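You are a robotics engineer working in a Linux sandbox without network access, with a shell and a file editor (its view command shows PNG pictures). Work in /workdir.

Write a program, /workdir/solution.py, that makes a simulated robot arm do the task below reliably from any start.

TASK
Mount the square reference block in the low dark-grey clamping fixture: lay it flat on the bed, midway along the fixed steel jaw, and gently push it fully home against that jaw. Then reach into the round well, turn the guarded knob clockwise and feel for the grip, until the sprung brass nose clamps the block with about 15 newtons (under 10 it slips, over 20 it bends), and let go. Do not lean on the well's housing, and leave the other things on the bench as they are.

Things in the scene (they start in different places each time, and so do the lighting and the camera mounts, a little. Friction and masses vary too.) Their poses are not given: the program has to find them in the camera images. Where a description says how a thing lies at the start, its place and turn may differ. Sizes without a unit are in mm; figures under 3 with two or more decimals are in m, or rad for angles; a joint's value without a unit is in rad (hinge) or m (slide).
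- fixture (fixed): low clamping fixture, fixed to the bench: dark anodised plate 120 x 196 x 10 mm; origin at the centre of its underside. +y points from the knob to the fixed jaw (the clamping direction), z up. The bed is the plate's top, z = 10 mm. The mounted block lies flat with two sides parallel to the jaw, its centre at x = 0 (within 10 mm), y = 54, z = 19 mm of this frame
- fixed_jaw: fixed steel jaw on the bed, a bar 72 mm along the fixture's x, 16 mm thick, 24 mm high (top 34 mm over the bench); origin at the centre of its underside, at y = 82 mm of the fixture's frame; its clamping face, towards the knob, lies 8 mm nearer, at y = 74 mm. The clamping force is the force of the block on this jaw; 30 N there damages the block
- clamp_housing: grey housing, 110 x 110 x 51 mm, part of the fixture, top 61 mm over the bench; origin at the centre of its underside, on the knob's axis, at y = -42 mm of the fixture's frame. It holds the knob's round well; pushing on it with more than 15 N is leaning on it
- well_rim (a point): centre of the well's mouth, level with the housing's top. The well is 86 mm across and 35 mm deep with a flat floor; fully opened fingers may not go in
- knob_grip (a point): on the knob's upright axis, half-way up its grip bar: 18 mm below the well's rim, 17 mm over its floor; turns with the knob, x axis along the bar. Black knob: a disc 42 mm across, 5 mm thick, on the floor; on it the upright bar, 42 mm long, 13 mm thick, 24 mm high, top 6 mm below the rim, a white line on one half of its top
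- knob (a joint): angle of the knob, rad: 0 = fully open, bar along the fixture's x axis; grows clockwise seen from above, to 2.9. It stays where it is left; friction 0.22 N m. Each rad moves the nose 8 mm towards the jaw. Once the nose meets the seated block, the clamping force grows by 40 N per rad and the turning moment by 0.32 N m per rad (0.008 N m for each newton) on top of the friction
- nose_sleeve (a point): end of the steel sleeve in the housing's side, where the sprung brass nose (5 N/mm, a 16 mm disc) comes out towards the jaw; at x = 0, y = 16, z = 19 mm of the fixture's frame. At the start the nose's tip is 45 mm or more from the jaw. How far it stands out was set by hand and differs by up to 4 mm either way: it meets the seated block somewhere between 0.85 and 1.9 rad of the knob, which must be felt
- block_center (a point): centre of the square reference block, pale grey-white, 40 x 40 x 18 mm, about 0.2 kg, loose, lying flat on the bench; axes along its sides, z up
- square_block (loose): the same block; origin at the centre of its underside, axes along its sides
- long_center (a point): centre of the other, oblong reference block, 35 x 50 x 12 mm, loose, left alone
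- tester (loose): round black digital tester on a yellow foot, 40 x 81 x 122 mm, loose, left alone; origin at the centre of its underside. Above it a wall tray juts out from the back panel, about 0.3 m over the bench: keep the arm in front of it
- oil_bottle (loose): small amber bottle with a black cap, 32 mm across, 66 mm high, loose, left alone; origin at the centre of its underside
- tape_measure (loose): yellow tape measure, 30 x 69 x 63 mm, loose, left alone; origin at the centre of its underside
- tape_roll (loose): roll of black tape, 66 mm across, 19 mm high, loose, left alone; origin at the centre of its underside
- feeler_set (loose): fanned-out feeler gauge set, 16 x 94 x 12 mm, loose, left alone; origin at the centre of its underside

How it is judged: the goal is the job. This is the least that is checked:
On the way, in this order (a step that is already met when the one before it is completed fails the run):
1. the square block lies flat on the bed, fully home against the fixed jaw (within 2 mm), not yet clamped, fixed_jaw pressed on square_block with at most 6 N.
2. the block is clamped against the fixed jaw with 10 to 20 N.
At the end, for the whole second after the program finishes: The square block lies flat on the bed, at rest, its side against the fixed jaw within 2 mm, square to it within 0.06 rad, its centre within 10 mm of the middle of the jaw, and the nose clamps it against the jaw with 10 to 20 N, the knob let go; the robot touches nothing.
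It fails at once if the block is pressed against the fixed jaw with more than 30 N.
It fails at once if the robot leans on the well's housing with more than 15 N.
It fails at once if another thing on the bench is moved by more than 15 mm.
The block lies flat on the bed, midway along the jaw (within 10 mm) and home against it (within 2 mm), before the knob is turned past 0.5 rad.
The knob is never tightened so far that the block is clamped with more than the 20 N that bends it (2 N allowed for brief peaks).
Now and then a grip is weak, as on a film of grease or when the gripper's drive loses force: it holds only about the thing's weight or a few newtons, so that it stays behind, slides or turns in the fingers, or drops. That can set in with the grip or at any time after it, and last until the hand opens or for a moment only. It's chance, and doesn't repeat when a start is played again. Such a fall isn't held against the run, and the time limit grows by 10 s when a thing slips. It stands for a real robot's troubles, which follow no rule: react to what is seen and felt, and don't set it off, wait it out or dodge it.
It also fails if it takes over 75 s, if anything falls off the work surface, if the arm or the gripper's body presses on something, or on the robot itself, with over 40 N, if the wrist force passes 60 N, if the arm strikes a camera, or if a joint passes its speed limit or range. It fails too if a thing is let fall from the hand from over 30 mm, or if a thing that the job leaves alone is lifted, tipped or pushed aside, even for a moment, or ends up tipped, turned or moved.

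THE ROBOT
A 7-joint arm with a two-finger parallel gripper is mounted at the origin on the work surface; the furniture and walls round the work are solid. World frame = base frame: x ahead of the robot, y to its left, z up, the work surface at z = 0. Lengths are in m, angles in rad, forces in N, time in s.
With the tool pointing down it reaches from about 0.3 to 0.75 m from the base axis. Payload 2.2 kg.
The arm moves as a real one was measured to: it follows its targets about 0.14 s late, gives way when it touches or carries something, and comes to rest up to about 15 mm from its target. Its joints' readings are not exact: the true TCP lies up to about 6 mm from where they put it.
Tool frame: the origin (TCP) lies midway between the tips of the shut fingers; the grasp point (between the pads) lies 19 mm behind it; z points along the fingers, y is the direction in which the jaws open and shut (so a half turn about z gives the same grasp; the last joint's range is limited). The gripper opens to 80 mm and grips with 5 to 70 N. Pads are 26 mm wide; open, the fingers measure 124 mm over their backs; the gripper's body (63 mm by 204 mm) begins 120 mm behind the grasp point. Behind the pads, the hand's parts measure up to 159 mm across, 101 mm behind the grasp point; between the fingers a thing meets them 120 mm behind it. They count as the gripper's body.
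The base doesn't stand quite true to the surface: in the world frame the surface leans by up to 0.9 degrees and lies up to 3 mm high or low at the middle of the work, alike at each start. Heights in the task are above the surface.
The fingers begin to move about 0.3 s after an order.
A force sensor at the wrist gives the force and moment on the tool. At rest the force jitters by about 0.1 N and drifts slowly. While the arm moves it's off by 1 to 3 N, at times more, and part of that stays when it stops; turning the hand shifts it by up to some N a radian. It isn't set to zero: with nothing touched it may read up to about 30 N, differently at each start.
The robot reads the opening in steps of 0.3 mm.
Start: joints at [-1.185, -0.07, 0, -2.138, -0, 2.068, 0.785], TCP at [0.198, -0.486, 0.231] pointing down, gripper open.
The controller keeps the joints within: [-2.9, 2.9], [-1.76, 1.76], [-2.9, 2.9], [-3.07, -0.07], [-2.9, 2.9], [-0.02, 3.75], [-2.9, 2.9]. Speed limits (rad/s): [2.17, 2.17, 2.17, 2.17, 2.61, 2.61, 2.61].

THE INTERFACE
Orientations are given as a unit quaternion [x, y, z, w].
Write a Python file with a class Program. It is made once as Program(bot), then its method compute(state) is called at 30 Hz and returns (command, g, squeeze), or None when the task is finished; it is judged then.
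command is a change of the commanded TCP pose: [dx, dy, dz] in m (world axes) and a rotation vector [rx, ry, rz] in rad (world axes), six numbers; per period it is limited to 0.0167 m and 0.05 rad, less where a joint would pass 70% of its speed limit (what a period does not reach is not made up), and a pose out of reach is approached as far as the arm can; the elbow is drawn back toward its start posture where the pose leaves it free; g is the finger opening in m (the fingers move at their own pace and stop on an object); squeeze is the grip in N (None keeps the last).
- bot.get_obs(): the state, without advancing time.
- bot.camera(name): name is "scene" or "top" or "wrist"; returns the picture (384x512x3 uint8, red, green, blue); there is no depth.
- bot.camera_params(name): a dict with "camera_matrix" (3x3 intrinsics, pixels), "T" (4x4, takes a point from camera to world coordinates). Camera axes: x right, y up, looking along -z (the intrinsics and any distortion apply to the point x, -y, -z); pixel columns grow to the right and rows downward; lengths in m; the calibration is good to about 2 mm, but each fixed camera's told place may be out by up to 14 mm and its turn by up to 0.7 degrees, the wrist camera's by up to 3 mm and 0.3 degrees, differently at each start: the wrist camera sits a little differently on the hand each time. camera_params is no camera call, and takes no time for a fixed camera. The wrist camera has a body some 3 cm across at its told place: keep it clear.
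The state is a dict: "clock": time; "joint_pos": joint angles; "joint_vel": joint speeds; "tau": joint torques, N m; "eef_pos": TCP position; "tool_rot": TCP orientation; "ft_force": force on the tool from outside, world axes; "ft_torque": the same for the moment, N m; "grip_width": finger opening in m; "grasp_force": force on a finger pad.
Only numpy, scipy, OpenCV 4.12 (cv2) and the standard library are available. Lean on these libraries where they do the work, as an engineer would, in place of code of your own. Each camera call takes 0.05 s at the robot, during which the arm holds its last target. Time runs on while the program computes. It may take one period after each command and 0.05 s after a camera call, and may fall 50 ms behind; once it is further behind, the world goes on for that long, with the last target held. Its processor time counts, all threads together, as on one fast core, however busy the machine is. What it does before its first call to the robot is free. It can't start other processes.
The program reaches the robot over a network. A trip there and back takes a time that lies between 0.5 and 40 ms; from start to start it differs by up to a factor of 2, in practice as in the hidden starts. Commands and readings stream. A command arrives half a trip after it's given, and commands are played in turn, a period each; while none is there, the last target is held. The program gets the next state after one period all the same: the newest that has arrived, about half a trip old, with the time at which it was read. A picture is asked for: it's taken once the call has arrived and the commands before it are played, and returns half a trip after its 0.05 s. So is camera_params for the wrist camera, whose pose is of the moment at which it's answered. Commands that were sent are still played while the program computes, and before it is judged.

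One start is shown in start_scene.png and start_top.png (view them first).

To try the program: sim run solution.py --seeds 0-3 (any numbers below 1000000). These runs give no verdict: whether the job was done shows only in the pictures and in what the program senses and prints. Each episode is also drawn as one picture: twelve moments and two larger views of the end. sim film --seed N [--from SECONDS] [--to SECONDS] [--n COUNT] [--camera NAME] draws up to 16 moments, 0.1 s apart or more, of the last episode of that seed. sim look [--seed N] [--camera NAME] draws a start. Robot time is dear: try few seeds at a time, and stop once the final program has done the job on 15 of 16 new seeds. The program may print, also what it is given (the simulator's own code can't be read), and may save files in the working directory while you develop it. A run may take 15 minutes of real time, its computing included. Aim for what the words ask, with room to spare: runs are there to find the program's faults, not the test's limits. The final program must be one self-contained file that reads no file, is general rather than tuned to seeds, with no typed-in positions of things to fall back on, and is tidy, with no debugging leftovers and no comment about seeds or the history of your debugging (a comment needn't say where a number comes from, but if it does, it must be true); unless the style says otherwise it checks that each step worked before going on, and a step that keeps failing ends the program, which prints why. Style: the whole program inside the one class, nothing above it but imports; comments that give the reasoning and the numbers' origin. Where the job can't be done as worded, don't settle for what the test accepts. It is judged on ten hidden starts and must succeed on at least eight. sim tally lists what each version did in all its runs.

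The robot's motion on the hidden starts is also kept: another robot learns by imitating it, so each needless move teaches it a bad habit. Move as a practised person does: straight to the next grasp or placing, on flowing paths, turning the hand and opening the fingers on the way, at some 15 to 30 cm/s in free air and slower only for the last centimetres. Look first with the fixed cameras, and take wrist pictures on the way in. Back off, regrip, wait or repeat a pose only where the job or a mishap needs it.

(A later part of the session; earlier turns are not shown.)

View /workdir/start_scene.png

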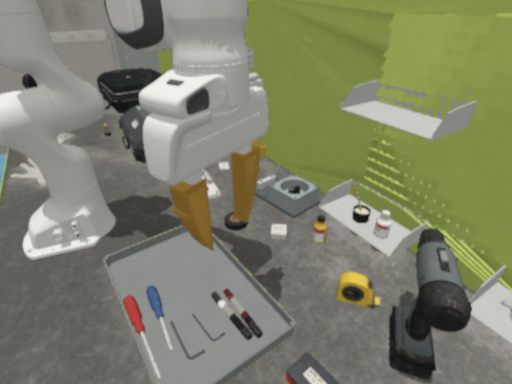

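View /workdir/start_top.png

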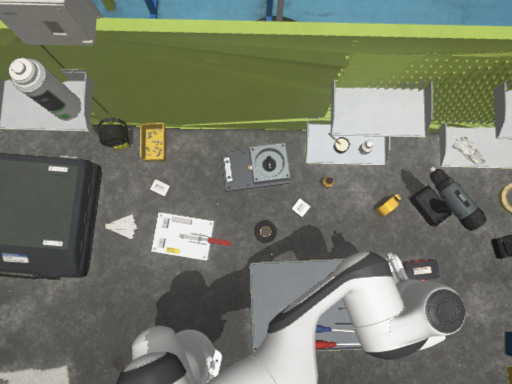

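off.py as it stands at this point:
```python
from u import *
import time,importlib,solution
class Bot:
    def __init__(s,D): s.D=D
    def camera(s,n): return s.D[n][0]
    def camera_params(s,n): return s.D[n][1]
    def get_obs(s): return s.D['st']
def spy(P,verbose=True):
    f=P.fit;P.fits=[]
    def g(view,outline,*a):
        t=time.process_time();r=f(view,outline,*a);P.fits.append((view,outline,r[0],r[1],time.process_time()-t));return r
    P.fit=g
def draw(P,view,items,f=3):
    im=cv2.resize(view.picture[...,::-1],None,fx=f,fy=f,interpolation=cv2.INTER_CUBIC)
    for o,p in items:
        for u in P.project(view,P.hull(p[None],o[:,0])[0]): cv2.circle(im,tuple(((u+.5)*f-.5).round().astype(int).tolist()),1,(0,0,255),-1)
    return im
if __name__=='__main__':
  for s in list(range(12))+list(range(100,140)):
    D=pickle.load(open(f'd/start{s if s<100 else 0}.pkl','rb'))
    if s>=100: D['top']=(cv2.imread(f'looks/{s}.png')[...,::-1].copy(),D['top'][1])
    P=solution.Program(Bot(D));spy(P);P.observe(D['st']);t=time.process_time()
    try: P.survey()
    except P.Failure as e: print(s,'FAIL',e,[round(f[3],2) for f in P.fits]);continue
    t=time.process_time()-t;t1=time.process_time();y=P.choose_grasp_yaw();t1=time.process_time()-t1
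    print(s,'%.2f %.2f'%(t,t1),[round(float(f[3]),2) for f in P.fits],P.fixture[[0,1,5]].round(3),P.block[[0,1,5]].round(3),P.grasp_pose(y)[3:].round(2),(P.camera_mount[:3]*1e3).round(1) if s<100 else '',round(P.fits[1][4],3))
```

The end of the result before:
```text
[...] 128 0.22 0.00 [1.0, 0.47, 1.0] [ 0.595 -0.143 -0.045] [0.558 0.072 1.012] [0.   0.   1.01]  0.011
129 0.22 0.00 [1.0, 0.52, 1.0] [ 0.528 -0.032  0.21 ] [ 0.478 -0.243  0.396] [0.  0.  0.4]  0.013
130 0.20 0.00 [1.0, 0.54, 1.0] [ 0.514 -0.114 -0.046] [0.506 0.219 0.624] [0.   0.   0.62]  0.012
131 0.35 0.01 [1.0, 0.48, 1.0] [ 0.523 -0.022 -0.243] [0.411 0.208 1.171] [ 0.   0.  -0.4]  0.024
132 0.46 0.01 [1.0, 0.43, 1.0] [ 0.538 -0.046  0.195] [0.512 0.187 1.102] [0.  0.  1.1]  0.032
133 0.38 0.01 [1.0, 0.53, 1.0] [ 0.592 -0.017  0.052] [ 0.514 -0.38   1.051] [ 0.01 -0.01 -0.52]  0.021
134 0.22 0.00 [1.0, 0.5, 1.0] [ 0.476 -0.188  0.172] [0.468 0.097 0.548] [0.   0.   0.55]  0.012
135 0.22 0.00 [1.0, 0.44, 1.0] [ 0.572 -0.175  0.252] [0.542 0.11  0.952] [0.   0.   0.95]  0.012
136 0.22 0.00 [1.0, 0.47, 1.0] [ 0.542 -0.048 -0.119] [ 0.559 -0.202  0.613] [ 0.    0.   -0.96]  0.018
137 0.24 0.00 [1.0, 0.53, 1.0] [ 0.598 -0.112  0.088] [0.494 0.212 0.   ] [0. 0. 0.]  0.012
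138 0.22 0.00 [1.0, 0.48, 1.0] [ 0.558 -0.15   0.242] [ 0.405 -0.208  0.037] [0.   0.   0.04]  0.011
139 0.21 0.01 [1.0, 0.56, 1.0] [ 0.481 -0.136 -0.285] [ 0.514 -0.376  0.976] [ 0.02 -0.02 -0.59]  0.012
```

```bash
cd /workdir; cat > t1.py <<'E'
from off import *
ims=[]
for s in (0,120,132):
    D=pickle.load(open(f'd/start{s if s<100 else 0}.pkl','rb'))
    if s>=100: D['top']=(cv2.imread(f'looks/{s}.png')[...,::-1].copy(),D['top'][1])
    P=solution.Program(Bot(D));spy(P);P.observe(D['st'])
    try: P.survey()
    except Exception as e: print(e)
    v,o,p,sh,_=P.fits[1];im=draw(P,v,[(o,p)],5);ims.append(im[600:1100,1000:1500]);print(p)
a=np.hstack(ims)
D=pickle.load(open('d/start11.pkl','rb'));P=solution.Program(Bot(D));spy(P);P.observe(D['st']);P.survey()
log,pics=pickle.load(open('d/e473377.pkl','rb'));ims=[]
def view(st,im):
    h=P.hand_pose(st);c=P.compose(h,P.camera_mount);return P.make_view(im,P.wrist_matrix,c[:3],P.rotation(c).as_matrix())
F=P.fixture.copy();B=P.block.copy();print(F,B)
for i in (1,2,3,4):
    v=view(pics[i][3],pics[i][0]);t=time.process_time();b=P.find_block(v,B[:2],(.05,.05),[0.],.004);print(i,b,P.fits[-1][3],time.process_time()-t)
for i in (6,7,8,11,12,13,14):
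    v=view(pics[i][3],pics[i][0]);t=time.process_time()
    f,sc=P.search(v,P.jaw_outline[::2],F,np.arange(-10,11)*.002,[0.],.003)
    if i>11:f=keep
    P.fixture=f;P.refit_fixture(v,.005);keep=P.fixture if i<12 else keep
    print(i,P.fixture,round(sc,2),P.fits[-1][3],P.find_knob_angle(v),time.process_time()-t)
    if i in(7,12,14): ims.append(draw(P,v,[(P.fixture_outline,P.fixture)],2)[{7:100,12:268,14:0}[i]:,{7:400,12:400,14:100}[i]:][:500,:500])
cv2.imwrite('pics/m.png',np.vstack([a,np.hstack(ims)]))
T=np.array([l[0]['clock'] for l in log])
for i in (0,5):
    v=view(pics[i][5],pics[i][0]);v2=view(pics[i][3],pics[i][0]);v3=view(pics[i][4],pics[i][0])
    for vv,st in((v,pics[i][5]),(v2,pics[i][3]),(v3,pics[i][4])):
        f,sc=P.search(vv,P.jaw_outline[::2],keep,np.arange(-20,21)*.002,np.arange(-5,6)*.03,.004);P.fixture=f;P.refit_fixture(vv,.005);print(st['clock'],P.fixture-keep,P.fits[-1][3])
E
OMP_NUM_THREADS=1 python3 t1.py
```

View /workdir/pics/m.png

```text
[ 0.5145 -0.1209 -0.0006  0.0001  0.0002 -0.2963]
the top camera does not show the fixture
[ 0.3842  0.3609 -0.0001 -0.0001  0.0001  1.0485]
[ 0.5381 -0.0457 -0.0006  0.      0.0004  0.1954]
[ 0.4745 -0.0685 -0.001  -0.0007  0.0003 -0.2785] [ 0.3824  0.1884  0.0001 -0.     -0.0005  1.1089]
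1 [ 0.4009  0.191  -0.0009  0.0001  0.0007  1.1002] 1.0 0.032576715999999895
2 [ 0.4027  0.1909 -0.0037  0.0002  0.0003  1.104 ] 1.0 0.030977800000000055
3 [ 0.402   0.1902 -0.0028  0.0008  0.0015  1.1018] 1.0 0.031247029999999842
4 [0.4014 0.1894 0.0037 0.     0.0001 1.1005] 1.0 0.03282650200000026
6 [ 0.4938 -0.0736 -0.0027  0.0046  0.0001 -0.2788] 0.68 0.7115384615384616 -0.0699999999999999 0.03204998299999984
7 [ 0.4942 -0.073  -0.002   0.0015  0.0013 -0.277 ] 0.7 0.7319587628865979 -0.08999999999999991 0.030760863999999888
8 [ 0.4942 -0.073  -0.0021  0.0017  0.0009 -0.2769] 0.7 0.7473684210526316 -0.0699999999999999 0.030986164000000205
11 [ 0.4943 -0.0729 -0.0021  0.001  -0.0002 -0.2766] 0.7 0.782608695652174 -0.05999999999999989 0.029399950000000175
12 [ 0.4955 -0.0712 -0.0016 -0.01    0.0013 -0.2821] 0.67 0.8043478260869565 0.5300000000000007 0.03378146900000001
13 [ 0.4936 -0.071  -0.0033  0.0055 -0.0029 -0.2792] 0.28 0.6764705882352942 -0.0699999999999999 0.03150425800000001
14 [ 0.4929 -0.0698 -0.0042  0.0016  0.0069 -0.282 ] 0.65 0.703125 -0.0699999999999999 0.028744926999999976
1.7583 [ 0.0054 -0.0101  0.0022  0.002   0.0012  0.1041] 0.40860215053763443
1.8417 [ 0.0155  0.0354 -0.0018  0.001  -0.0018  0.1506] 0.41935483870967744
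1.875 [-0.0138 -0.0153 -0.008  -0.0008  0.0006  0.116 ] 0.375
7.3 [-0.0069  0.0013  0.0009  0.0028 -0.0029 -0.0461] 0.7833333333333333
7.375 [ 0.0083 -0.0003  0.0012  0.004  -0.0039  0.0633] 0.775
7.4083 [ 0.0137 -0.0009  0.0012  0.0041 -0.0045  0.1018] 0.7916666666666666
```

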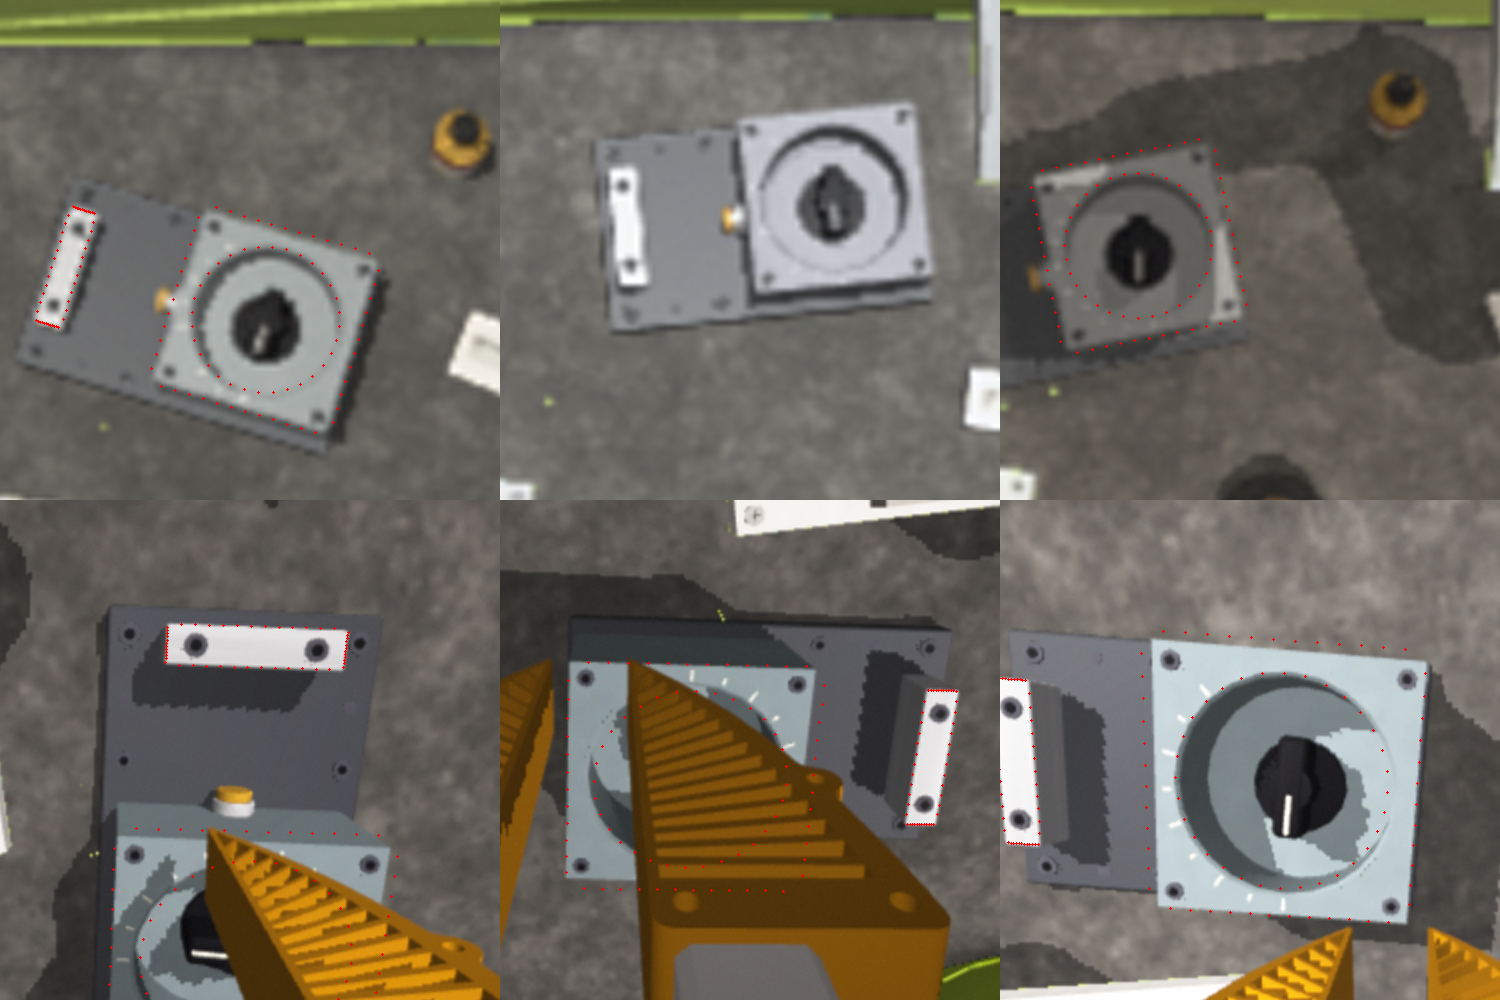

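```bash
cd /workdir; cat > t2.py <<'E'
from off import *
for s in range(6):
    D=pickle.load(open(f'd/start{s}.pkl','rb'));P=solution.Program(Bot(D));spy(P);P.observe(D['st']);P.survey()
    v=P.fits[1][0];o=P.fixture_outline
    a,s1=P.fit(v,o[:48],P.fixture,[.01,.01,1e-4,1e-4,1e-4,.001],.008);b,s2=P.fit(v,o[48:96],P.fixture,[.01,.01,1e-4,1e-4,1e-4,.1],.008)
    print(s,P.relative(b,a)*1e3,s1,s2)
D=pickle.load(open('d/start11.pkl','rb'));P=solution.Program(Bot(D));spy(P);P.observe(D['st']);P.survey()
log,pics=pickle.load(open('d/e473377.pkl','rb'));ims=[]
def view(st,im):
    h=P.hand_pose(st);c=P.compose(h,P.camera_mount);return P.make_view(im,P.wrist_matrix,c[:3],P.rotation(c).as_matrix())
F=np.array([ 0.4942,-0.076,-0.002,0,0,-0.277 ])
for i in (6,7,12,13,14):
    v=view(pics[i][3],pics[i][0])
    for n,oo in (('jaw',o[:48]),('hous',o[48:96]),('well',o[96:])):
        p,sh=P.fit(v,oo,F,[.01,.01,.01,1e-4,1e-4,.1 if n!='well' else 1e-4],.008);print(i,n,P.relative(F,p)*1e3,round(sh,2))
E
OMP_NUM_THREADS=1 python3 t2.py
```

```text
0 [-1.6998 -0.9356  0.0078 -0.0007 -0.0007  4.1288] 0.9166666666666666 0.5106382978723404
1 [ 2.0988 -2.5562  0.0073  0.0018 -0.0017 -4.7325] 0.9583333333333334 0.5111111111111111
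2 [-1.4661  0.1353  0.0095  0.0004 -0.0016 -0.6008] 0.875 0.5
3 [-0.866  -0.5116  0.0059  0.0021 -0.0009 -4.7615] 0.9583333333333334 0.44680851063829785
4 [ 1.9264 -3.3604  0.0028  0.0026  0.0032 -9.3371] 0.875 0.5217391304347826
5 [-2.5761 -2.31    0.0021  0.0016 -0.0002 -3.7027] 0.8958333333333334 0.5
6 jaw [ -2.1768   2.0356   0.3277   0.      -0.0003 -13.2453] 1.0
6 hous [  0.4698  -4.8722 -11.5104   0.001   -0.0004 -14.8745] 1.0
6 well [-3.6649  3.3624  3.4939  0.0001 -0.0002 -0.    ] 0.85
7 jaw [ -1.971    2.8499   0.4312  -0.      -0.0006 -12.5097] 1.0
7 hous [  0.3557  -4.099   -8.5949   0.0011  -0.0009 -15.3819] 0.97
7 well [  5.4171 -21.4665 -29.4619   0.0009   0.0007  -0.0001] 0.42
12 jaw [ -1.2946   4.5233   0.7634  -0.0015  -0.0012 -11.8473] 1.0
12 hous [  4.096    4.8261 -10.0647   0.0002   0.0001 -14.4253] 1.0
12 well [  8.3191   2.4033 -18.3081   0.0005   0.      -0.    ] 0.57
13 jaw [ -3.5357   8.5697 -10.1112  -0.0003  -0.0001  -8.5735] 0.83
13 hous [ -2.7802   2.3705 -10.3432   0.0002  -0.0004 -13.6656] 1.0
13 well [-3.3118  3.6006  3.3871  0.0001  0.0001 -0.    ] 0.97
14 jaw [ -3.5098   4.0284   0.2654  -0.0016   0.     -14.0497] 1.0
14 hous [ -4.3086   5.4102 -10.349   -0.0003   0.     -13.7303] 1.0
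14 well [-3.3094  3.2324  3.3484  0.0006 -0.0006 -0.    ] 0.84
```

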